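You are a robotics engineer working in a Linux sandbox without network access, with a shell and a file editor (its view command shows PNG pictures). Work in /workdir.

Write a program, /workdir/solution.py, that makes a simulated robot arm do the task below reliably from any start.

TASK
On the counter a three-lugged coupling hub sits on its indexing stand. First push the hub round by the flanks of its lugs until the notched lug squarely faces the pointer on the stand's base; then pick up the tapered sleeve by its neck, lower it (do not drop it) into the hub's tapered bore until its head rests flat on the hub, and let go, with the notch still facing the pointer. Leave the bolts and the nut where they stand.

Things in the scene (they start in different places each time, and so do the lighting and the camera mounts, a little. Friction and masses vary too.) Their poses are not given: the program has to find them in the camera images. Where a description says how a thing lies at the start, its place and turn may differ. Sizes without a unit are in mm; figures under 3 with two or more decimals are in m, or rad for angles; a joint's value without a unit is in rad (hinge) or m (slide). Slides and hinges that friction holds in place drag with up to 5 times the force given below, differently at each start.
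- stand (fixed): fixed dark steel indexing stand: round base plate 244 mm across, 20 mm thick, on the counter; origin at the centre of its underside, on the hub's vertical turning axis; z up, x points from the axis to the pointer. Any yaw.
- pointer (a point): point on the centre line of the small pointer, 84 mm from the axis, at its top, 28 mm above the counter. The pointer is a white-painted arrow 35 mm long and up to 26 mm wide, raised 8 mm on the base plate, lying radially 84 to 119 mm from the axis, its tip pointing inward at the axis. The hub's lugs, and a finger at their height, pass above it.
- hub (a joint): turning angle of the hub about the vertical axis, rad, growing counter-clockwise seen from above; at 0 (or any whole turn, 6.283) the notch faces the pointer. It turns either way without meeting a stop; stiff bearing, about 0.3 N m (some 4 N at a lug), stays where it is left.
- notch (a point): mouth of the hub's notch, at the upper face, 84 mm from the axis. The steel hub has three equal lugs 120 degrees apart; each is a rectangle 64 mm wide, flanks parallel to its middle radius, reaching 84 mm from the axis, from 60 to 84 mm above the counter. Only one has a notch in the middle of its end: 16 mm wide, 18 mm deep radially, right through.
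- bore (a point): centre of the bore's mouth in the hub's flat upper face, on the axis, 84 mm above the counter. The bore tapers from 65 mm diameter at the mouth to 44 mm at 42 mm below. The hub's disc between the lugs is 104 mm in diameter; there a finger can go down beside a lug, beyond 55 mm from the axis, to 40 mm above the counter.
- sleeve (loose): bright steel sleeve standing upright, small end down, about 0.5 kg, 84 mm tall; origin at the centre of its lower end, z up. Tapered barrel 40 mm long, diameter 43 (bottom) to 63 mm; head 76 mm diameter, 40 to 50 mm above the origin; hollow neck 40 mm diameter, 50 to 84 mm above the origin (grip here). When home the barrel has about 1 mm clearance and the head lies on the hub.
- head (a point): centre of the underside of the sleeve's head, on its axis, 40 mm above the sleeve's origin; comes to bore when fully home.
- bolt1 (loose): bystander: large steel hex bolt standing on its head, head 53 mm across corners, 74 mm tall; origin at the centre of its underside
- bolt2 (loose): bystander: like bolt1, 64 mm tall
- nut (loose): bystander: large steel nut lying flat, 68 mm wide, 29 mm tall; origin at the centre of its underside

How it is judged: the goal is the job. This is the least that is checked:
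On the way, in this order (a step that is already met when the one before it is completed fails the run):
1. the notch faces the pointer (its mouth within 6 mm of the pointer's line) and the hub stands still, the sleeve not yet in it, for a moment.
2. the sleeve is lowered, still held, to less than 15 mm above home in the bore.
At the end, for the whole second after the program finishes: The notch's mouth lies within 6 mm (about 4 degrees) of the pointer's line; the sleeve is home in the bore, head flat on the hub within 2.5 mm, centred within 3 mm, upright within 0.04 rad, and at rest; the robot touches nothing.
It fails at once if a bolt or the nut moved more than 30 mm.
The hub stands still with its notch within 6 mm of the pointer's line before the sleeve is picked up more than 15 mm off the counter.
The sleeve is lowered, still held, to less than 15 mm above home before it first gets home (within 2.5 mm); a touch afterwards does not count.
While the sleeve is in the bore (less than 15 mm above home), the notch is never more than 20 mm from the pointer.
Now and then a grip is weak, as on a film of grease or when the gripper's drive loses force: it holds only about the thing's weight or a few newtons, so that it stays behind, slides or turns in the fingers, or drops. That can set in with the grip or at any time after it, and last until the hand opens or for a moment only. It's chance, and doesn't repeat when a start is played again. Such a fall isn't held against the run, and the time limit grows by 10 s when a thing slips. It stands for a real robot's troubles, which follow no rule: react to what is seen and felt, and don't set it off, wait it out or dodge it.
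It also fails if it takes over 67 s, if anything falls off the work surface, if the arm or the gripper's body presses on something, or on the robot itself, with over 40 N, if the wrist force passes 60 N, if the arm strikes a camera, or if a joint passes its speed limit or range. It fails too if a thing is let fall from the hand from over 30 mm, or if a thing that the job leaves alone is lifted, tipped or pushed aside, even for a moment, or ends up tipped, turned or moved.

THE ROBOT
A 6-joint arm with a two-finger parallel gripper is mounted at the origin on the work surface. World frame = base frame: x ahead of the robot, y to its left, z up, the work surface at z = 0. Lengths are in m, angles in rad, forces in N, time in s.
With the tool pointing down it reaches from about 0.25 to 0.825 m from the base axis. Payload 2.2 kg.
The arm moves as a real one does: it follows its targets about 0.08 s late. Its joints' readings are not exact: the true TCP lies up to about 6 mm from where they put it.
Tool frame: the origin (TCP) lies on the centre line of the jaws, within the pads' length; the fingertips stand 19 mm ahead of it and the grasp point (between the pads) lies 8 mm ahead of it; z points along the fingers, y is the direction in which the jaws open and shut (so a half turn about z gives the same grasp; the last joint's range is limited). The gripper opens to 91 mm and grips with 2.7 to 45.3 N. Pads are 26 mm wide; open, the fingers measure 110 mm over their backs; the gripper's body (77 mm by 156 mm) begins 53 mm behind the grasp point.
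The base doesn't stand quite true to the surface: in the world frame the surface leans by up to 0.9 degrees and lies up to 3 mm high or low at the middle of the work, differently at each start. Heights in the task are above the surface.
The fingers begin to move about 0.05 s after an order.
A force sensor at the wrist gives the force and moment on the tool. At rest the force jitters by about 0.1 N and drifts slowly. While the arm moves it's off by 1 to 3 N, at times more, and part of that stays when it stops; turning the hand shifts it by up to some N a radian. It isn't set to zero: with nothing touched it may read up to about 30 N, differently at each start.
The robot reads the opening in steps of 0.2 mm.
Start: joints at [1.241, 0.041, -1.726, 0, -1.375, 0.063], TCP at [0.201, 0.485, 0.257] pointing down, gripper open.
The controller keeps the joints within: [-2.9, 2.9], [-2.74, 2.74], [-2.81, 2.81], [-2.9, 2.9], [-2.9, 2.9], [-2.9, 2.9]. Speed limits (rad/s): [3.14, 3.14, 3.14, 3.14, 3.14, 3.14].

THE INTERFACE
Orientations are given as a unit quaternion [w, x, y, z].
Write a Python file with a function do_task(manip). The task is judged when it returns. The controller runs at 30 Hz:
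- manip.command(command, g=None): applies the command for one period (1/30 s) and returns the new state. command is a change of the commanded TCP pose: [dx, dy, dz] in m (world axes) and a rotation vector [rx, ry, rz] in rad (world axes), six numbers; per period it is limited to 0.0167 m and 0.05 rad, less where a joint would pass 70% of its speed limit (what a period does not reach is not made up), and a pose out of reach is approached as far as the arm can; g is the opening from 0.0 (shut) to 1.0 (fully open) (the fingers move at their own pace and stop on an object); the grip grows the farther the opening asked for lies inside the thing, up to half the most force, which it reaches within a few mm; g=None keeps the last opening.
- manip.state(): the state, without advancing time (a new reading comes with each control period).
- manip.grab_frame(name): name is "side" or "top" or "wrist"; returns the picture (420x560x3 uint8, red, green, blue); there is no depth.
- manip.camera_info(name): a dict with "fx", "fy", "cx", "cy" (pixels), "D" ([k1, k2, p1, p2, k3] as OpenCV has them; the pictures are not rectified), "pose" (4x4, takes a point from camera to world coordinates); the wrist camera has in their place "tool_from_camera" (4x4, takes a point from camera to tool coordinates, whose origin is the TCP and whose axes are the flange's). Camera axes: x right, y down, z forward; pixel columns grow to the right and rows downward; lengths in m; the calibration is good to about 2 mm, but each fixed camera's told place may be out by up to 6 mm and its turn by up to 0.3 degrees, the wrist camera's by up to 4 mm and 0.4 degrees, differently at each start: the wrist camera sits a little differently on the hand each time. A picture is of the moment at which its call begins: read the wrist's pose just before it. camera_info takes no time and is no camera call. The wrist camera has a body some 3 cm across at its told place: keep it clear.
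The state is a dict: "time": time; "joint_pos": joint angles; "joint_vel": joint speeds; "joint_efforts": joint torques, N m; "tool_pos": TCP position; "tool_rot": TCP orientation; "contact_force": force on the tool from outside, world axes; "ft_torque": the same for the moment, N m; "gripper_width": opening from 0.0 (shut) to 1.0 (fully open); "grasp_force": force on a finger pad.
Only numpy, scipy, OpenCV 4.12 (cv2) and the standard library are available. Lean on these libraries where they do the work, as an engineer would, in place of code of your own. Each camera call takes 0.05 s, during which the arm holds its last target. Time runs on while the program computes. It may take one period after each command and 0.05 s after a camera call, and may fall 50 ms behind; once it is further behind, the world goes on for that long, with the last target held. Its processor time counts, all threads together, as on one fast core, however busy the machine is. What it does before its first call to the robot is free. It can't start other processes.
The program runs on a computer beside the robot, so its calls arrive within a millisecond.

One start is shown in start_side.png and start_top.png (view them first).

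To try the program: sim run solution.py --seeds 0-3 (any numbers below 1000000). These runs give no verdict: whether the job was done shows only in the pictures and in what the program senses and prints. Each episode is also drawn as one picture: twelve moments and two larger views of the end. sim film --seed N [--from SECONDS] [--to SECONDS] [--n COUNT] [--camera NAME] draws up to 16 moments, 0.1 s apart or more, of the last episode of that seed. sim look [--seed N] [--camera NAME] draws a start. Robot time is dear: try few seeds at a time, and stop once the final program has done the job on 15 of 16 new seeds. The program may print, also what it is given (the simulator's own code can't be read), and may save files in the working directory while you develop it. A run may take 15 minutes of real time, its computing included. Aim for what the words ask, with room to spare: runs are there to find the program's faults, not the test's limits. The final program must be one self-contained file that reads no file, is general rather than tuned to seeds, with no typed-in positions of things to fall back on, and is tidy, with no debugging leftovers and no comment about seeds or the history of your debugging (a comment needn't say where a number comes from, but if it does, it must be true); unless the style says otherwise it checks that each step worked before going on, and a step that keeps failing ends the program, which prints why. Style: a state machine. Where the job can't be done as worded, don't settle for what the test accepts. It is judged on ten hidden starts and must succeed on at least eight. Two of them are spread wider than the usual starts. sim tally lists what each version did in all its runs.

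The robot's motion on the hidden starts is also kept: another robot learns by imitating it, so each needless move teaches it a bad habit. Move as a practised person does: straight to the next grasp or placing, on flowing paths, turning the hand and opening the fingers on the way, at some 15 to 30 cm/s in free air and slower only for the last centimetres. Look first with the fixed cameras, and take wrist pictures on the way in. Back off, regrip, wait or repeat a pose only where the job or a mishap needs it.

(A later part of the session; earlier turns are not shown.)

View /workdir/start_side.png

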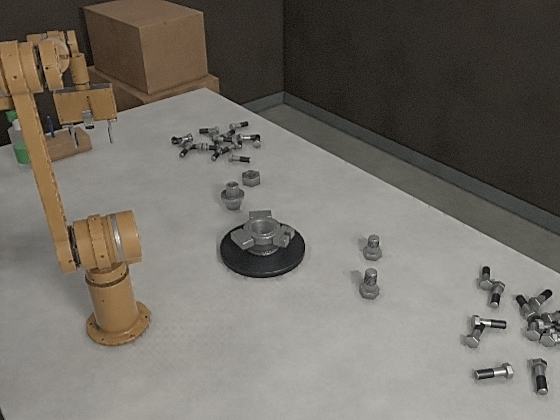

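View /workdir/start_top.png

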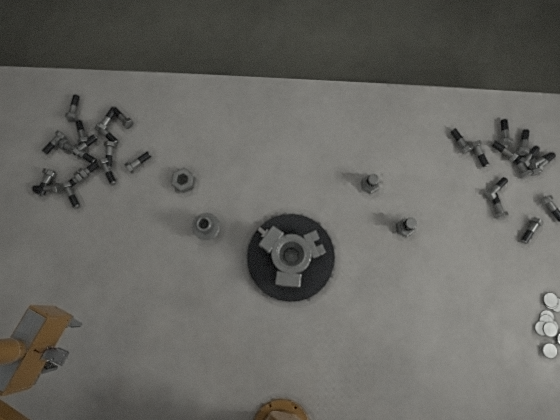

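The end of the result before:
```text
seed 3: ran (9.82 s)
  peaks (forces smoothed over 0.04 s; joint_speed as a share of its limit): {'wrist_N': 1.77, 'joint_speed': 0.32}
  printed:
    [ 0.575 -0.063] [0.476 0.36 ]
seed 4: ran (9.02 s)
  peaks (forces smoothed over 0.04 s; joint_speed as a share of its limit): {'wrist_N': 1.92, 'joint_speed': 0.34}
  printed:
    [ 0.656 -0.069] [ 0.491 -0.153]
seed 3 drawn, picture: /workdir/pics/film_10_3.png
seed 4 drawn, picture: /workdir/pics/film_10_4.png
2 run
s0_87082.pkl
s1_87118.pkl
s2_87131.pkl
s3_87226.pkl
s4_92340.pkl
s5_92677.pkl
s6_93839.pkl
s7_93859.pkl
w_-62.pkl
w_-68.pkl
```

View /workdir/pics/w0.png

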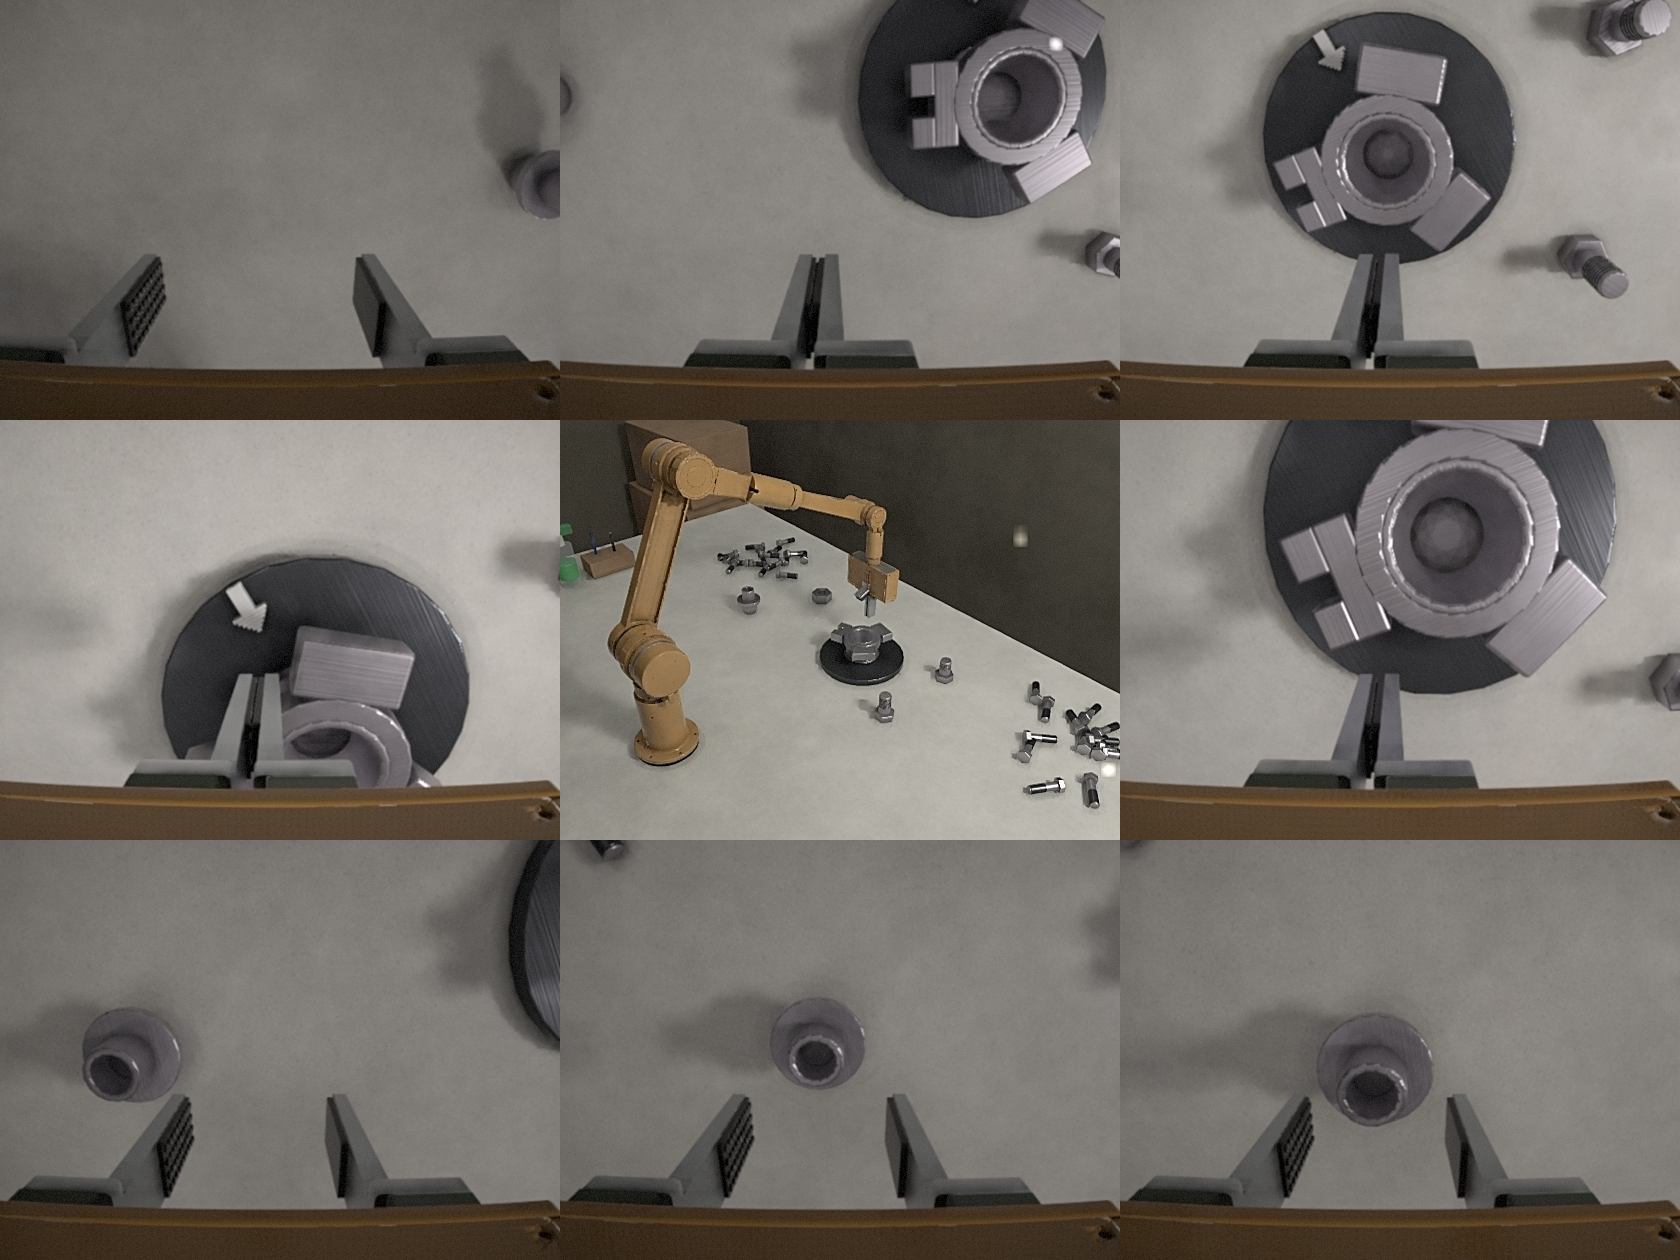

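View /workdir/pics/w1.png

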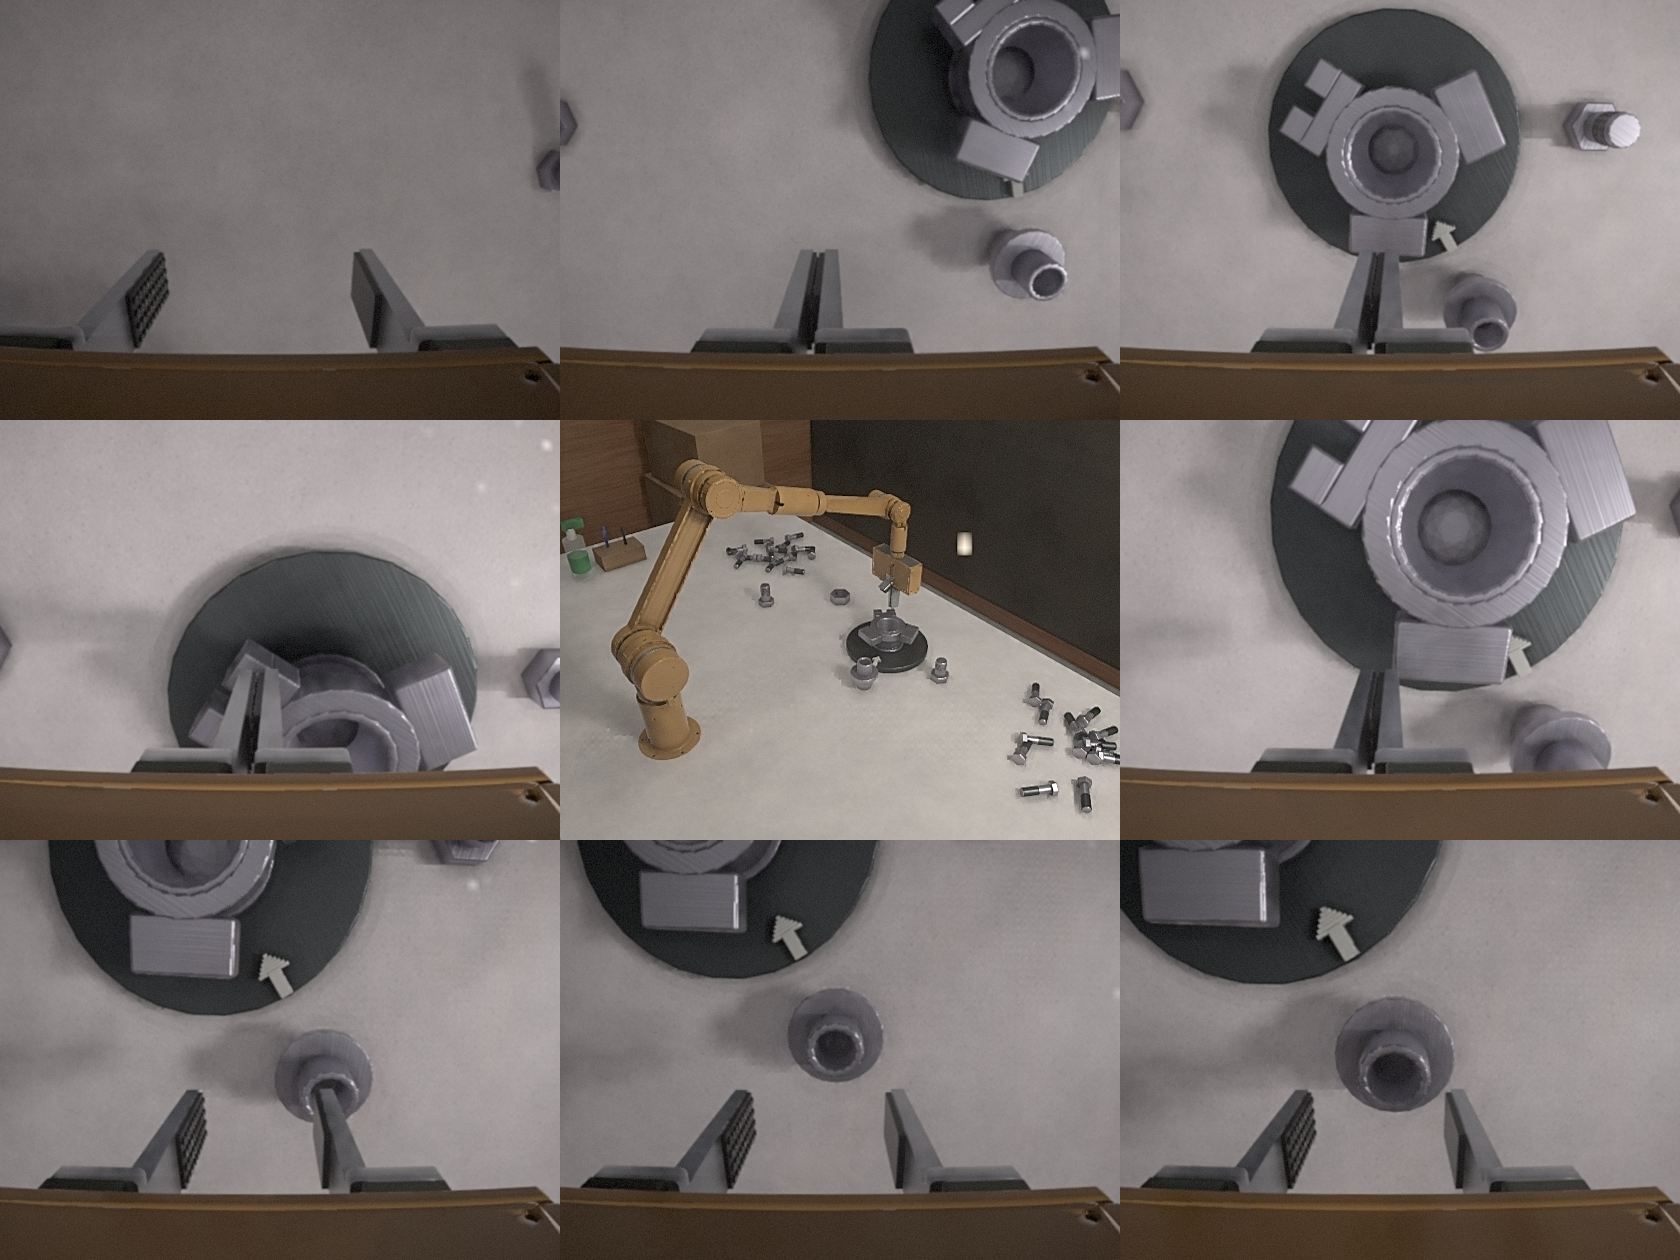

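```bash
cd /workdir; python3 - <<'E'
import pickle,glob,cv2,numpy as np
np.set_printoptions(precision=4,suppress=True,linewidth=150)
ds=[pickle.load(open(f,'rb')) for f in sorted(glob.glob('data/s*.pkl'))]
def proj(info,P):
    T=info['tool_from_camera'];c=(P-T[:3,3])@T[:3,:3];x=c[...,0]/c[...,2];y=c[...,1]/c[...,2];s=1+info['D'][0]*(x*x+y*y)
    return np.stack([info['fx']*x*s+info['cx'],info['fy']*y*s+info['cy']],-1)
out=[]
for d in ds:
    im=cv2.convertScaleAbs(cv2.resize(d['wrist'][230:400,40:480,::-1],None,fx=2,fy=2,interpolation=cv2.INTER_CUBIC),alpha=1.8)
    for s in(-1,1):
      for y in(.0455,.055):
        for z in (.019,-.003,-.02,-.045):
            p=(proj(d['wrist_info'],np.array([.013,s*y,z]))-[40,230]+.5)*2
            cv2.circle(im,tuple(int(a) for a in p),2,(0,0,255),-1)
    out.append(im)
cv2.imwrite('pics/f.png',np.vstack([np.hstack(out[i:i+2]) for i in (0,2,4,6)]))
fr,log,c,s=pickle.load(open('data/w_-68.pkl','rb'))
for cur,st in log[::4]: print('%.2f'%st['time'],cur,(st['tool_pos']-cur[:3])*1000,st['contact_force'],'%.3f'%st['gripper_width'],'%.1f'%st['grasp_force'])
E
```

View /workdir/pics/f.png

```text
0.23 [0.2009 0.4845 0.2566 1.1777] [-0.1053  0.1415  0.0131] [-5.096  -0.5134 -1.5979] 1.000 0.0
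0.37 [0.2035 0.4812 0.2564 1.1706] [-2.3422  3.3185  0.9442] [-5.7336 -0.2556 -2.0811] 0.907 0.0
0.50 [0.2094 0.4735 0.2559 1.1541] [-4.1032  6.6582  2.9187] [-5.2014  0.056  -1.4668] 0.749 0.0
0.63 [0.2186 0.4614 0.2551 1.1286] [-5.7867  7.5188  2.1582] [-5.4349 -0.4586 -1.4621] 0.587 0.0
0.77 [0.231  0.4454 0.254  1.0944] [-6.9924  9.3653  1.8056] [-5.9737  0.9108 -1.149 ] 0.425 0.0
0.90 [0.2463 0.4254 0.2527 1.052 ] [-8.2928 11.1675  1.788 ] [-3.5065  1.1372 -2.0867] 0.263 0.0
1.03 [0.2643 0.402  0.2512 1.0022] [-9.6937 12.9696  1.9434] [-4.8881  0.6461 -1.4242] 0.101 0.0
1.17 [0.2846 0.3755 0.2494 0.9457] [-11.024   14.6289   2.1034] [-6.3417  1.1781 -1.4454] 0.008 0.0
1.30 [0.3071 0.3463 0.2475 0.8835] [-12.1971  16.0499   2.2418] [-5.249   1.461  -1.5111] 0.006 0.0
1.43 [0.3313 0.3148 0.2454 0.8166] [-13.1913  17.2064   2.3624] [-3.1839  1.0853 -1.6357] 0.006 0.0
1.57 [0.3567 0.2816 0.2432 0.746 ] [-13.9709  18.0761   2.4633] [-5.2388 -0.2455 -1.6331] 0.006 0.0
1.70 [0.3831 0.2472 0.2409 0.6728] [-14.5511  18.6221   2.8803] [-5.8547  0.2729 -2.1342] 0.006 0.0
1.83 [0.41   0.2122 0.2386 0.5983] [-16.3326  17.8866   3.0127] [-3.4893  1.7587 -0.832 ] 0.006 0.0
1.97 [0.437  0.1772 0.2363 0.5237] [-18.9665  16.6161  -0.1451] [-4.7728  1.1812 -1.2198] 0.006 0.0
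2.10 [0.4635 0.1426 0.234  0.4501] [-18.9733  16.6315  -0.0102] [-6.1583  0.406  -0.4475] 0.006 0.0
2.23 [0.4893 0.109  0.2318 0.3788] [-18.7262  16.3078   0.0924] [-5.4425  1.658  -1.763 ] 0.006 0.0
2.37 [0.5138 0.0771 0.2297 0.3108] [-18.2175  15.657    0.1317] [-4.5834  0.5725 -2.3011] 0.006 0.0
2.50 [0.5367 0.0473 0.2277 0.2473] [-17.4298  14.6988   0.1553] [-4.8556 -0.0778 -2.0464] 0.006 0.0
2.68 [0.5576 0.02   0.2259 0.1894] [-14.5386  12.4192   0.208 ] [-6.1694  3.2087 -0.1972] 0.006 0.0
2.82 [ 0.5763 -0.0042  0.2243  0.1378] [-13.1683  13.0257   0.9889] [-5.4309  1.3252 -0.9466] 0.006 0.0
2.95 [ 0.5922 -0.0251  0.2229  0.0935] [-10.6295  10.9706   0.6235] [-5.3624  4.2235 -1.0272] 0.006 0.0
3.08 [ 0.6054 -0.0421  0.2218  0.0572] [-8.5486  8.7991  0.4706] [-5.1982  2.1798 -2.5787] 0.006 0.0
3.22 [ 0.6154 -0.0552  0.2209  0.0294] [-6.4937  6.5975  0.7094] [-4.1485  2.7599 -0.871 ] 0.006 0.0
3.35 [ 0.6222 -0.064   0.2203  0.0106] [-3.6897  4.385   0.8753] [-3.8632  2.8279 -1.0621] 0.006 0.0
3.48 [ 0.6256 -0.0684  0.22    0.0012] [-1.448   2.139   0.6881] [-4.4964  2.802  -1.6663] 0.006 0.0
3.62 [ 0.626 -0.069  0.22   0.   ] [0.1228 0.3762 0.6016] [-4.7471  2.4567 -1.6311] 0.006 0.0
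3.75 [ 0.626 -0.069  0.22   0.   ] [0.0979 0.3613 0.6608] [-4.808   2.4543 -1.3405] 0.006 0.0
3.93 [ 0.6284 -0.068   0.2177  0.    ] [-2.3425 -0.6114  2.9361] [-5.4083  2.4201 -1.3374] 0.006 0.0
4.07 [ 0.6466 -0.0608  0.2004  0.    ] [-13.2095  -6.5956  13.6588] [-6.8537  2.4334 -2.2667] 0.006 0.0
4.20 [ 0.676  -0.049   0.1725  0.    ] [-18.4961  -9.6259  18.7697] [-5.0079  0.7532 -1.6222] 0.006 0.0
4.33 [ 0.7054 -0.0372  0.1446  0.    ] [-17.5505  -9.2186  16.3858] [-4.5338  2.6221 -3.0834] 0.006 0.0
4.47 [ 0.7236 -0.03    0.1273  0.    ] [-10.52    -6.1239   7.7443] [-4.842   2.8328 -2.7525] 0.006 0.0
4.60 [ 0.726 -0.029  0.125  0.   ] [-2.0196 -2.4503 -1.3205] [-4.5855  2.572  -2.6665] 0.006 0.0
4.73 [ 0.726 -0.029  0.125  0.   ] [-0.8903 -1.5052 -1.1344] [-4.676   2.1481 -1.1156] 0.006 0.0
4.97 [ 0.7226 -0.029   0.125   0.    ] [ 3.2279 -0.2138 -0.7521] [-5.6383  2.4961 -2.3553] 0.006 0.0
5.10 [ 0.6971 -0.029   0.125   0.    ] [21.3512  0.1153  3.8574] [-3.1054  3.5078 -2.05  ] 0.006 0.0
5.23 [ 0.656 -0.029  0.125  0.   ] [28.9158  0.2117  3.9797] [-3.3973  2.0025 -3.501 ] 0.006 0.0
5.37 [ 0.6149 -0.029   0.125   0.    ] [26.7778  0.2935  4.5931] [-7.6837  3.0111 -1.4495] 0.006 0.0
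5.50 [ 0.5894 -0.029   0.125   0.    ] [16.064   0.3681  5.2244] [-5.8865  2.3045 -2.1001] 0.006 0.0
5.63 [ 0.586 -0.029  0.125  0.   ] [4.0446 0.4112 5.4676] [-5.4056  2.5972 -1.299 ] 0.006 0.0
5.77 [ 0.586 -0.029  0.125  0.   ] [3.1827 0.3924 4.6262] [-4.8859  2.2306 -1.4159] 0.006 0.0
5.95 [ 0.5842 -0.0313  0.126   0.    ] [3.3981 2.6845 2.111 ] [-5.0831  2.0285 -1.5348] 0.010 0.0
6.08 [ 0.5709 -0.0487  0.1337  0.    ] [ 9.9946 14.2349 -6.2185] [-4.8539  3.3508 -1.6929] 0.137 0.0
6.22 [ 0.5482 -0.0784  0.1469  0.    ] [15.1009 20.1309 -8.9671] [-3.6873  3.592  -2.0143] 0.297 0.0
6.35 [ 0.5226 -0.1118  0.1617  0.    ] [16.112  20.6441 -8.7506] [-7.3644  1.8063 -1.9678] 0.459 0.0
6.53 [ 0.5017 -0.1391  0.1738  0.    ] [ 7.5726  8.6292 -2.6605] [-4.5248  1.8277 -1.6819] 0.671 0.0
6.67 [ 0.4914 -0.1524  0.1797  0.    ] [ 5.6628  6.9406 -2.3946] [-5.2949  1.266  -1.4146] 0.697 0.0
6.80 [ 0.491 -0.153  0.18  -0.   ] [0.7695 0.4569 0.8084] [-5.3182  2.4378 -1.5375] 0.699 0.0
6.93 [ 0.491 -0.153  0.18  -0.   ] [0.478  0.4073 0.832 ] [-4.5961  2.4651 -1.4375] 0.699 0.0
7.12 [ 0.491  -0.153   0.1687 -0.    ] [-0.1864  0.5675 11.5179] [-4.9704  2.2137 -1.2069] 0.699 0.0
7.25 [ 0.491  -0.153   0.1363 -0.    ] [ 0.6996  0.3566 23.0951] [-4.976   2.1092 -1.5625] 0.699 0.0
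7.38 [ 0.491 -0.153  0.125 -0.   ] [-1.8035  0.9597  5.4583] [-5.5698  1.5771 -3.0409] 0.699 0.0
7.52 [ 0.491 -0.153  0.125 -0.   ] [-1.274   0.8308  1.0758] [-5.5046  2.0265 -1.5878] 0.699 0.0
```

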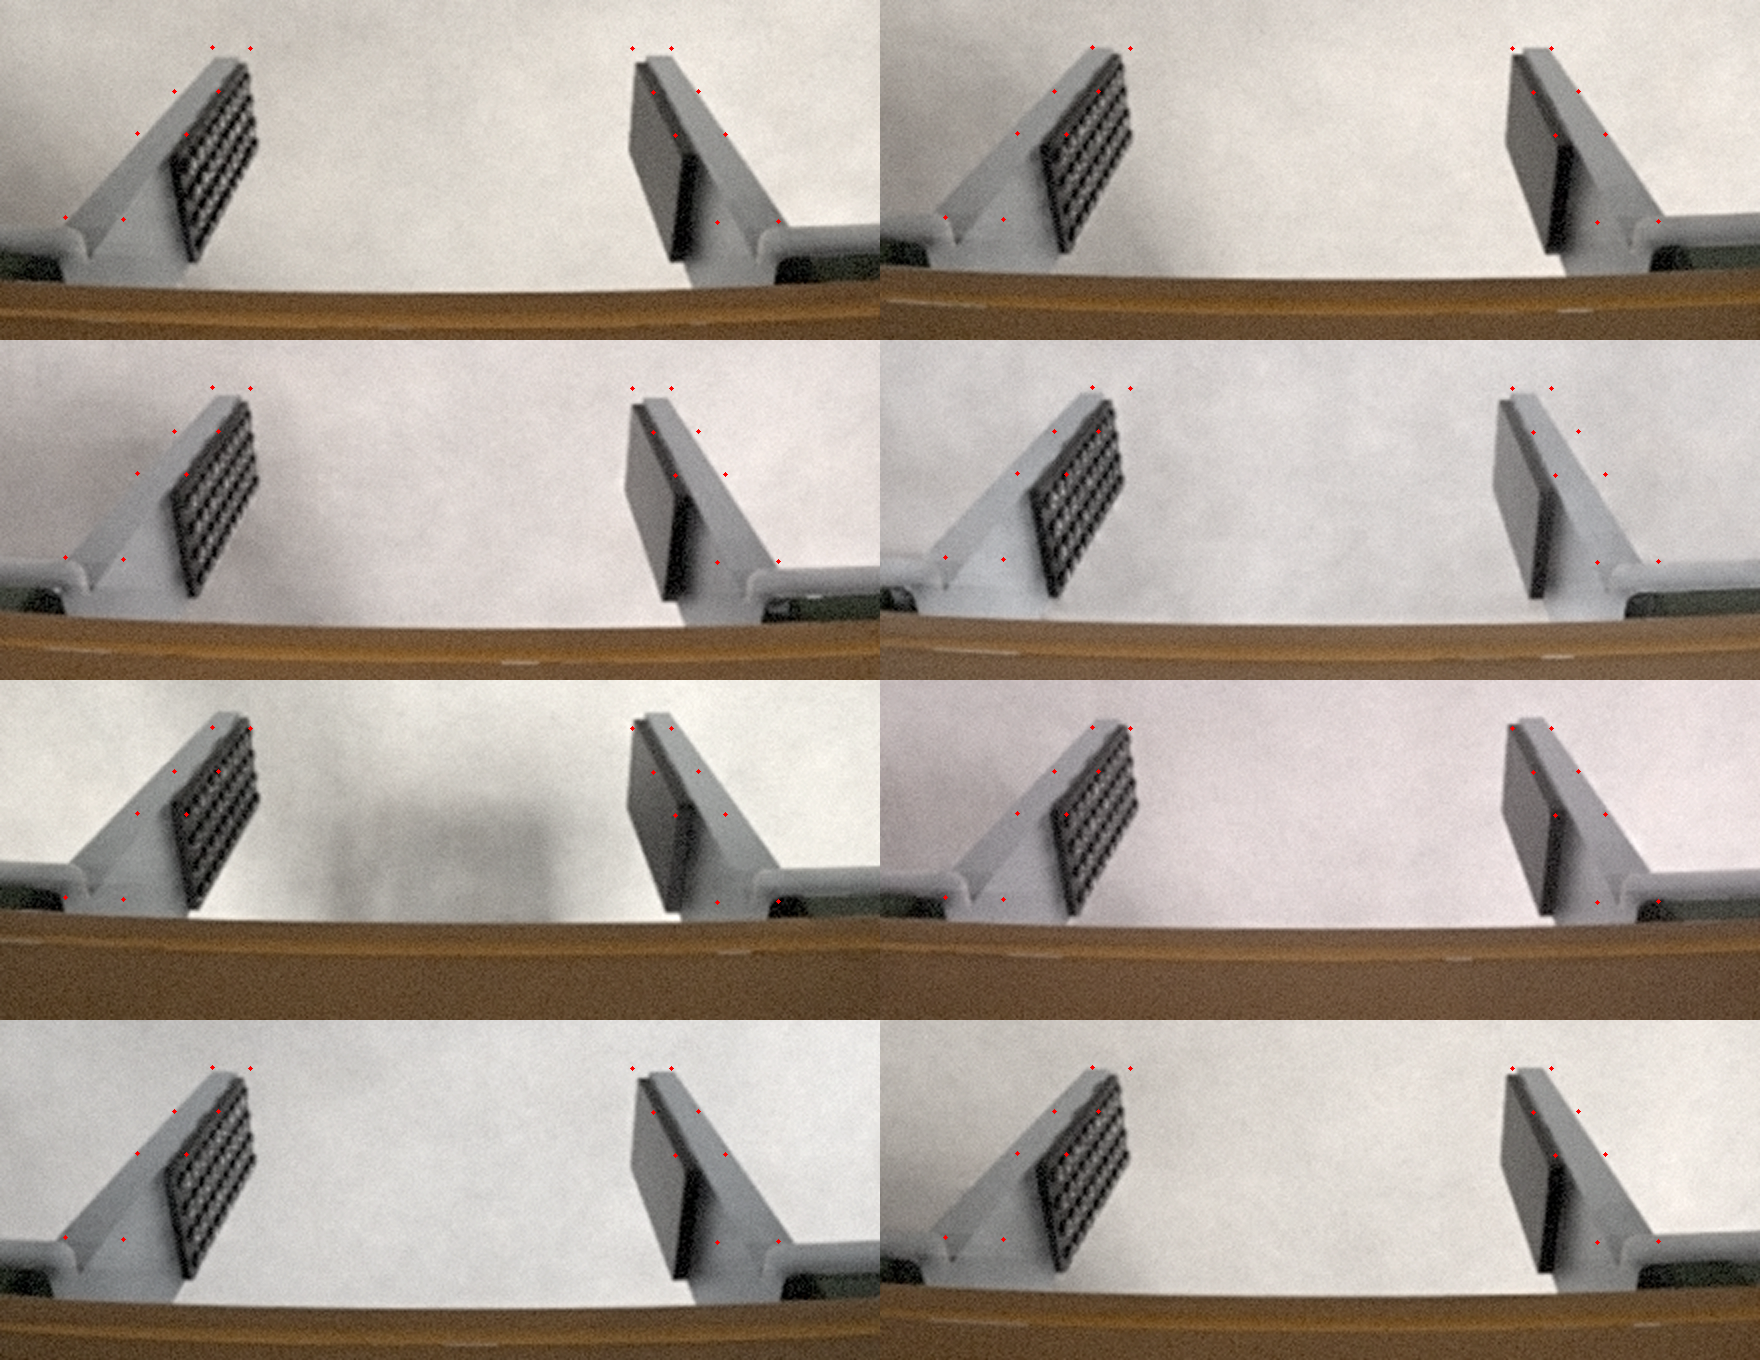

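```bash
cd /workdir; cat > vis.py <<'E'
from collections import namedtuple

import cv2
import numpy as np
from scipy.ndimage import maximum_filter
from scipy.optimize import least_squares
from scipy.spatial.transform import Rotation

cv2.setNumThreads(1)

# ---------------------------------------------------------------- geometry (m, rad)
PLATE_R, PLATE_TOP = 0.122, 0.020
POINTER_TOP = 0.028
HUB_R, HUB_TOP = 0.052, 0.084
LUG_END, LUG_HALF, LUG_BOTTOM = 0.084, 0.032, 0.060
NOTCH_HALF, NOTCH_ROOT = 0.008, 0.066
LUG_PITCH = 2 * np.pi / 3
HEAD_R, HEAD_BOTTOM, HEAD_TOP = 0.038, 0.040, 0.050
NECK_R, HOLE_R, SLEEVE_TOP = 0.020, 0.013, 0.084
FOOT_R, BARREL_R = 0.0215, 0.0315
OPENING, FINGER_THICK, FINGER_HALF, TIP_AHEAD = 0.091, 0.0095, 0.013, 0.019

BRIGHT, DARK, EITHER, UNUSED = 1, -1, 0, None

# A convex piece of a thing. It hides the outlines of pieces on its own or a lower layer;
# `shade` tells how it stands out from what lies behind it.
Part = namedtuple("Part", "points layer shade")


def wrap(angle):
    return (angle + np.pi) % (2 * np.pi) - np.pi


def unit(angle):
    return np.array([np.cos(angle), np.sin(angle)])


def turn(angle):
    c, s = np.cos(angle), np.sin(angle)
    return np.array([[c, -s, 0.0], [s, c, 0.0], [0.0, 0.0, 1.0]])


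def box(xs, ys, zs):
    return np.array([(x, y, z) for x in xs for y in ys for z in zs])


def rings(*radius_height, n=32):
    c, s = unit(np.arange(n) * 2 * np.pi / n)
    return np.vstack([np.c_[r * c, r * s, np.full(n, z)] for r, z in radius_height])


PLATE = [Part(rings((PLATE_R, 0.0), (PLATE_R, PLATE_TOP)), 0, DARK)]
POINTER = [Part(np.array([(0.084, 0, POINTER_TOP), (0.102, 0.013, POINTER_TOP),
                          (0.102, -0.013, POINTER_TOP)]), 1, BRIGHT),
           Part(box((0.100, 0.119), (-0.006, 0.006), (POINTER_TOP,)), 1, BRIGHT)]
_LUG_Z = (LUG_BOTTOM, HUB_TOP)
HUB = [Part(points, 2, BRIGHT) for points in (
    rings((HUB_R, LUG_BOTTOM), (HUB_R, HUB_TOP)),
    box((0.050, NOTCH_ROOT), (-LUG_HALF, LUG_HALF), _LUG_Z),
    box((0.050, LUG_END), (NOTCH_HALF, LUG_HALF), _LUG_Z),
    box((0.050, LUG_END), (-LUG_HALF, -NOTCH_HALF), _LUG_Z),
    box((0.050, LUG_END), (-LUG_HALF, LUG_HALF), _LUG_Z) @ turn(LUG_PITCH).T,
    box((0.050, LUG_END), (-LUG_HALF, LUG_HALF), _LUG_Z) @ turn(-LUG_PITCH).T)]
SLEEVE = [Part(rings((FOOT_R, 0.0), (BARREL_R, HEAD_BOTTOM)), 3, EITHER),
          Part(rings((HEAD_R, HEAD_BOTTOM), (HEAD_R, HEAD_TOP)), 3, EITHER),
          Part(rings((NECK_R, HEAD_TOP), (NECK_R, SLEEVE_TOP)), 3, EITHER)]
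HOLE = [Part(rings((HOLE_R, SLEEVE_TOP)), 4, DARK)]
PAD=[0.013,0.003,-0.018,0.018,0]
def pads():
    return [Part(box((-PAD[0], PAD[0]), (s * (OPENING / 2+PAD[4]), s * (OPENING / 2 + PAD[1])), (PAD[2], PAD[3])), 0, DARK)
        for s in (-1, 1)]


def placed(parts, rotation, position):
    return [part._replace(points=part.points @ rotation.T + position) for part in parts]


def screens(parts):
    """The same parts, serving only to hide others."""
    return [part._replace(shade=UNUSED) for part in parts]


def hand_parts(width):
    """Fingers and gripper body in the tool frame."""
    solids = [box((-0.015, 0.015), (s * (width / 2 - 0.002), s * (width / 2 + FINGER_THICK + 0.002)),
                  (-0.045, TIP_AHEAD + 0.002)) for s in (-1, 1)]
    solids.append(box((-0.04, 0.022), (-0.12, 0.12), (-0.06, -0.034)))
    return [Part(points, 9, UNUSED) for points in solids]


def stand_parts(p):
    """p: x, y, z of the stand, world angles of the notch and the pointer, lean about x and y."""
    lean = cv2.Rodrigues(np.array([p[5], p[6], 0.0]))[0]
    origin = p[:3] + [0, 0, HUB_TOP] - HUB_TOP * lean[:, 2]
    return placed(PLATE + POINTER, lean @ turn(p[4]), origin) + placed(HUB, lean @ turn(p[3]), origin)


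def sleeve_parts(p):
    """p: x, y, z of the upright sleeve."""
    return placed(SLEEVE + HOLE, np.eye(3), p)


# ---------------------------------------------------------------- vision
class View:
    """An undistorted log-brightness picture with its camera pose and known obstructions."""

    def __init__(self, rgb, info, pose, hidden=()):
        self.K = np.array([[info["fx"], 0, info["cx"]], [0, info["fy"], info["cy"]], [0, 0, 1.0]])
        gray = cv2.undistort(cv2.cvtColor(rgb, cv2.COLOR_RGB2GRAY), self.K, np.asarray(info["D"], float))
        self.image = cv2.GaussianBlur(np.log(gray.astype(np.float32) + 20), (0, 0), 0.7)
        self.P = self.K @ np.linalg.inv(pose)[:3]
        self.hidden = list(hidden)

    def project(self, points):
        h = points @ self.P[:, :3].T + self.P[:, 3]
        return h[..., :2] / np.maximum(h[..., 2:], 1e-3)

    def sample(self, pixels):
        return cv2.remap(self.image, pixels.astype(np.float32), None, cv2.INTER_LINEAR,
                         borderMode=cv2.BORDER_REPLICATE)

    def in_frame(self, pixels, margin=4):
        return np.all((pixels > margin) & (pixels < np.array(self.image.shape[::-1]) - margin), axis=-1)


class Outline:
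    """Points along the visible silhouette of a set of parts, with their outward normals."""

    def __init__(self, view, parts, spacing):
        every = list(parts) + view.hidden
        hulls, rows, first = [], [], 0
        for k, part in enumerate(every):
            pixels = view.project(part.points)
            a = cv2.convexHull(pixels.astype(np.float32), returnPoints=False).ravel()
            b = np.roll(a, -1)
            side = pixels[b] - pixels[a]
            length = np.hypot(*side.T) + 1e-9
            normal = np.c_[side[:, 1], -side[:, 0]] / length[:, None]
            hulls.append((normal, np.sum(normal * pixels[a], axis=1)))
            if part.shade is not UNUSED:
                run = np.r_[0, np.cumsum(length)]
                s = np.arange(spacing / 2, run[-1], max(spacing, run[-1] / 120))
                i = np.searchsorted(run, s) - 1
                f = (s - run[i]) / length[i]
                rows.append(np.c_[a[i] + first, b[i] + first, f, normal[i],
                                  pixels[a[i]] + f[:, None] * side[i], np.tile([k, part.layer, part.shade], (len(s), 1))])
            first += len(part.points)
        rows = np.vstack(rows)
        pixels, owner, layer, shade = rows[:, 5:7], rows[:, 7], rows[:, 8], rows[:, 9]
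        keep = view.in_frame(pixels)
        for k, (part, (normal, offset)) in enumerate(zip(every, hulls)):
            outside = (pixels @ normal.T - offset).max(axis=1)
            keep &= (outside > 2) | (owner == k) | (layer > part.layer)
            if part.layer == 0:
                shade[(outside > -2) & (shade == BRIGHT)] = EITHER
        rows = rows[keep]
        self.a, self.b, self.f = rows[:, 0].astype(int), rows[:, 1].astype(int), rows[:, 2:3]
        self.normal, self.layer, self.shade = rows[:, 3:5], rows[:, 8], rows[:, 9]
        self.view = view
        self.pixels = rows[:, 5:7]

    def shift(self, parts):
        """How far each point moves along its normal when the parts lie as given (pixels)."""
        pixels = self.view.project(np.vstack([part.points for part in parts]))
        moved = pixels[self.a] * (1 - self.f) + pixels[self.b] * self.f
        return np.sum((moved - self.pixels) * self.normal, axis=1)

    def contrast(self, reach):
        """Edge strength of the expected sign, -1..1, from -reach to +reach pixels along each normal."""
        steps = np.arange(-reach - 1, reach + 2)
        profile = self.view.sample(self.pixels[:, None] + steps[:, None] * self.normal[:, None])
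        drop = profile[:, :-2] - profile[:, 2:]
        drop = np.where(self.shade[:, None] == EITHER, np.abs(drop), drop * self.shade[:, None])
        return drop / (np.abs(drop) + 0.15)


Fit = namedtuple("Fit", "p sigma support count")


def fit_model(view, model, guess, sigma, search=None, spacing=5):
    """Fit the silhouette of model(p) to the picture's edges, given a prior guess +- sigma.

    `search` maps parameter indices to half ranges that are scanned first.
    """
    guess, sigma = np.array(guess, float), np.array(sigma, float)
    p = guess.copy()
    failed = Fit(guess, sigma, 0.0, 0)

    def linearise():
        outline = Outline(view, model(p), spacing)
        return outline, np.column_stack([outline.shift(model(p + d)) * 100 for d in np.diag(sigma / 100)])

    outline, J = linearise()
    if len(J) < 15:
        return failed
    if search:
        index = list(search)
        slope = J[:, index] / sigma[index]
        counts = [int(np.clip(np.abs(slope[:, k]).max() * search[i] / 2, 1, 9)) for k, i in enumerate(index)]
        axes = [np.linspace(-search[i], search[i], 2 * n + 1) for i, n in zip(index, counts)]
        grid = np.stack(np.meshgrid(*axes), axis=-1).reshape(-1, len(index))
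        moves = np.rint(slope @ grid.T).astype(int)
        reach = np.abs(moves).max() + 1
        strength = cv2.blur(cv2.dilate(outline.contrast(reach), np.ones((1, 3))), (3, 1))
        p[index] += grid[np.take_along_axis(strength, moves + reach, axis=1).sum(axis=0).argmax()]
        outline, J = linearise()
        if len(J) < 15:
            return failed

    reach = 8
    strength = outline.contrast(reach)
    rows, offsets = np.arange(len(J)), np.arange(-reach, reach + 1)
    is_peak = (strength >= np.roll(strength, 1, axis=1)) & (strength >= np.roll(strength, -1, axis=1))
    is_peak[:, [0, -1]] = False
    start, step = (p - guess) / sigma, np.zeros(len(p))
    for window in (4.0, 2.5, 1.5):
        near = np.exp(-0.5 * ((offsets - (J @ step)[:, None]) / window) ** 2)
        k = np.clip((strength * is_peak * near).argmax(axis=1), 1, 2 * reach - 1)
        left, peak, right = (strength[rows, k + d] for d in (-1, 0, 1))
        found = offsets[k] + np.clip(0.5 * (right - left) / np.maximum(2 * peak - left - right, 1e-6), -0.5, 0.5)
        good = is_peak[rows, k] & (peak > 0.2)
        weight = good * peak * 0.7
        A = np.vstack([J * weight[:, None], np.eye(len(p))])
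        y = np.r_[found * weight, -start]

        def loss(z, scale=(0.2 * window) ** 2, n=len(J)):
            rho = np.array([z, np.ones_like(z), np.zeros_like(z)])
            rho[0, :n], rho[1, :n] = scale * np.log1p(z[:n] / scale), 1 / (1 + z[:n] / scale)
            return rho

        step = least_squares(lambda x: A @ x - y, step, jac=lambda x: A.copy(), loss=loss, max_nfev=6).x
    agree = good & (np.abs(found - J @ step) < 1.2)
    used = (J * weight[:, None])[agree]
    spread = np.sqrt(np.diag(np.linalg.inv(used.T @ used + np.eye(len(p)))))
    return Fit(p + step * sigma, spread * sigma, agree.mean(), int(agree.sum()))
E
cat > dev.py <<'E'
import pickle,glob,cv2,numpy as np,time
from scipy.spatial.transform import Rotation
np.set_printoptions(precision=4,suppress=True,linewidth=170)
def overlay(S,rgb,info,view,parts,half=None,zoom=3,size=None):
    im=cv2.undistort(rgb[:,:,::-1].copy(),view.K,info['D'])
    o=S.Outline(view,parts,5)
    im=cv2.convertScaleAbs(cv2.resize(im,None,fx=zoom,fy=zoom,interpolation=cv2.INTER_CUBIC),alpha=1.4)
    for p,s in zip(o.pixels,o.shade): cv2.circle(im,tuple(int(a*16) for a in (p+.5)*zoom-.5),16,{1:(0,0,255),-1:(0,255,0),0:(255,100,0)}[int(s)],-1,shift=4)
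    if half:
        c=(o.pixels.mean(0)*zoom) if len(o.pixels) else (0,0); im=cv2.getRectSubPix(im,(2*half,2*half),(float(c[0]),float(c[1])))
    return im
def sheet(ims,n,name):
    ims=list(ims)
    while len(ims)%n: ims.append(ims[0]*0)
    cv2.imwrite('pics/'+name+'.png',np.vstack([np.hstack(ims[i:i+n]) for i in range(0,len(ims),n)]))
def tool(st):
    T=np.eye(4);T[:3,:3]=Rotation.from_quat(st['tool_rot'],scalar_first=True).as_matrix();T[:3,3]=st['tool_pos'];return T
E
cat > t1.py <<'E'
from dev import *
import vis as S
ds=[pickle.load(open(f,'rb')) for f in sorted(glob.glob('data/s*.pkl'))]
ims=[];ps=[];qs=[]
for d in ds:
    v=S.View(d['wrist'],d['wrist_info'],d['wrist_info']['tool_from_camera'])
    def model(p):
        S.PAD[:]=np.array([0.013,0.003,-0.018,0.018,0])+np.r_[p[3:7],0]
        return S.placed(S.pads(),np.eye(3),p[:3])
    t=time.time();f=S.fit_model(v,model,np.zeros(7),[.003]*3+[.001,.001,.003,.00001],{0:.005,1:.005,2:.004},spacing=3)
    print(f.p*1000,f.support,f.count,time.time()-t);ps.append(f.p)
    ims.append(overlay(S,d['wrist'],d['wrist_info'],v,model(f.p))[720:1140,300:1260])
print(np.mean(ps,0)*1000,np.std(ps,0)*1000)
sheet(ims,2,'t')
E
python3 t1.py
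```

View /workdir/pics/t.png

```text
[-0.9904  0.4603 -2.9759 -1.2074 -0.0397 -2.2863 -0.    ] 0.7756410256410257 121 0.05786585807800293
[ 1.1529 -0.6325 -3.3893 -1.1001 -0.0963 -2.4824 -0.    ] 0.8141025641025641 127 0.042807579040527344
[-2.2392 -0.1979 -1.1013 -0.9652 -0.0425 -2.5095  0.    ] 0.7692307692307693 120 0.036551713943481445
[-0.5428 -3.4816 -2.3062 -1.45    0.1421 -1.979  -0.    ] 0.8343949044585988 131 0.023318052291870117
[ 3.4315  0.2514  0.0175 -1.0452  0.0816 -2.2669  0.    ] 0.7987012987012987 123 0.02333545684814453
[ 1.6242 -0.6631  1.1364 -1.1421 -0.0912 -2.2669  0.    ] 0.8266666666666667 124 0.023261070251464844
[ 1.0142  0.2964 -4.2266 -1.6434  0.3054 -1.8418 -0.    ] 0.7884615384615384 123 0.02314591407775879
[ 0.917  -1.8275 -2.6031 -1.1758 -0.1533 -2.7501  0.    ] 0.8333333333333334 130 0.02337026596069336
[ 0.5459 -0.7243 -1.9311 -1.2161  0.0133 -2.2979  0.    ] [1.64   1.2503 1.6947 0.2092 0.1428 0.2727 0.    ]
```

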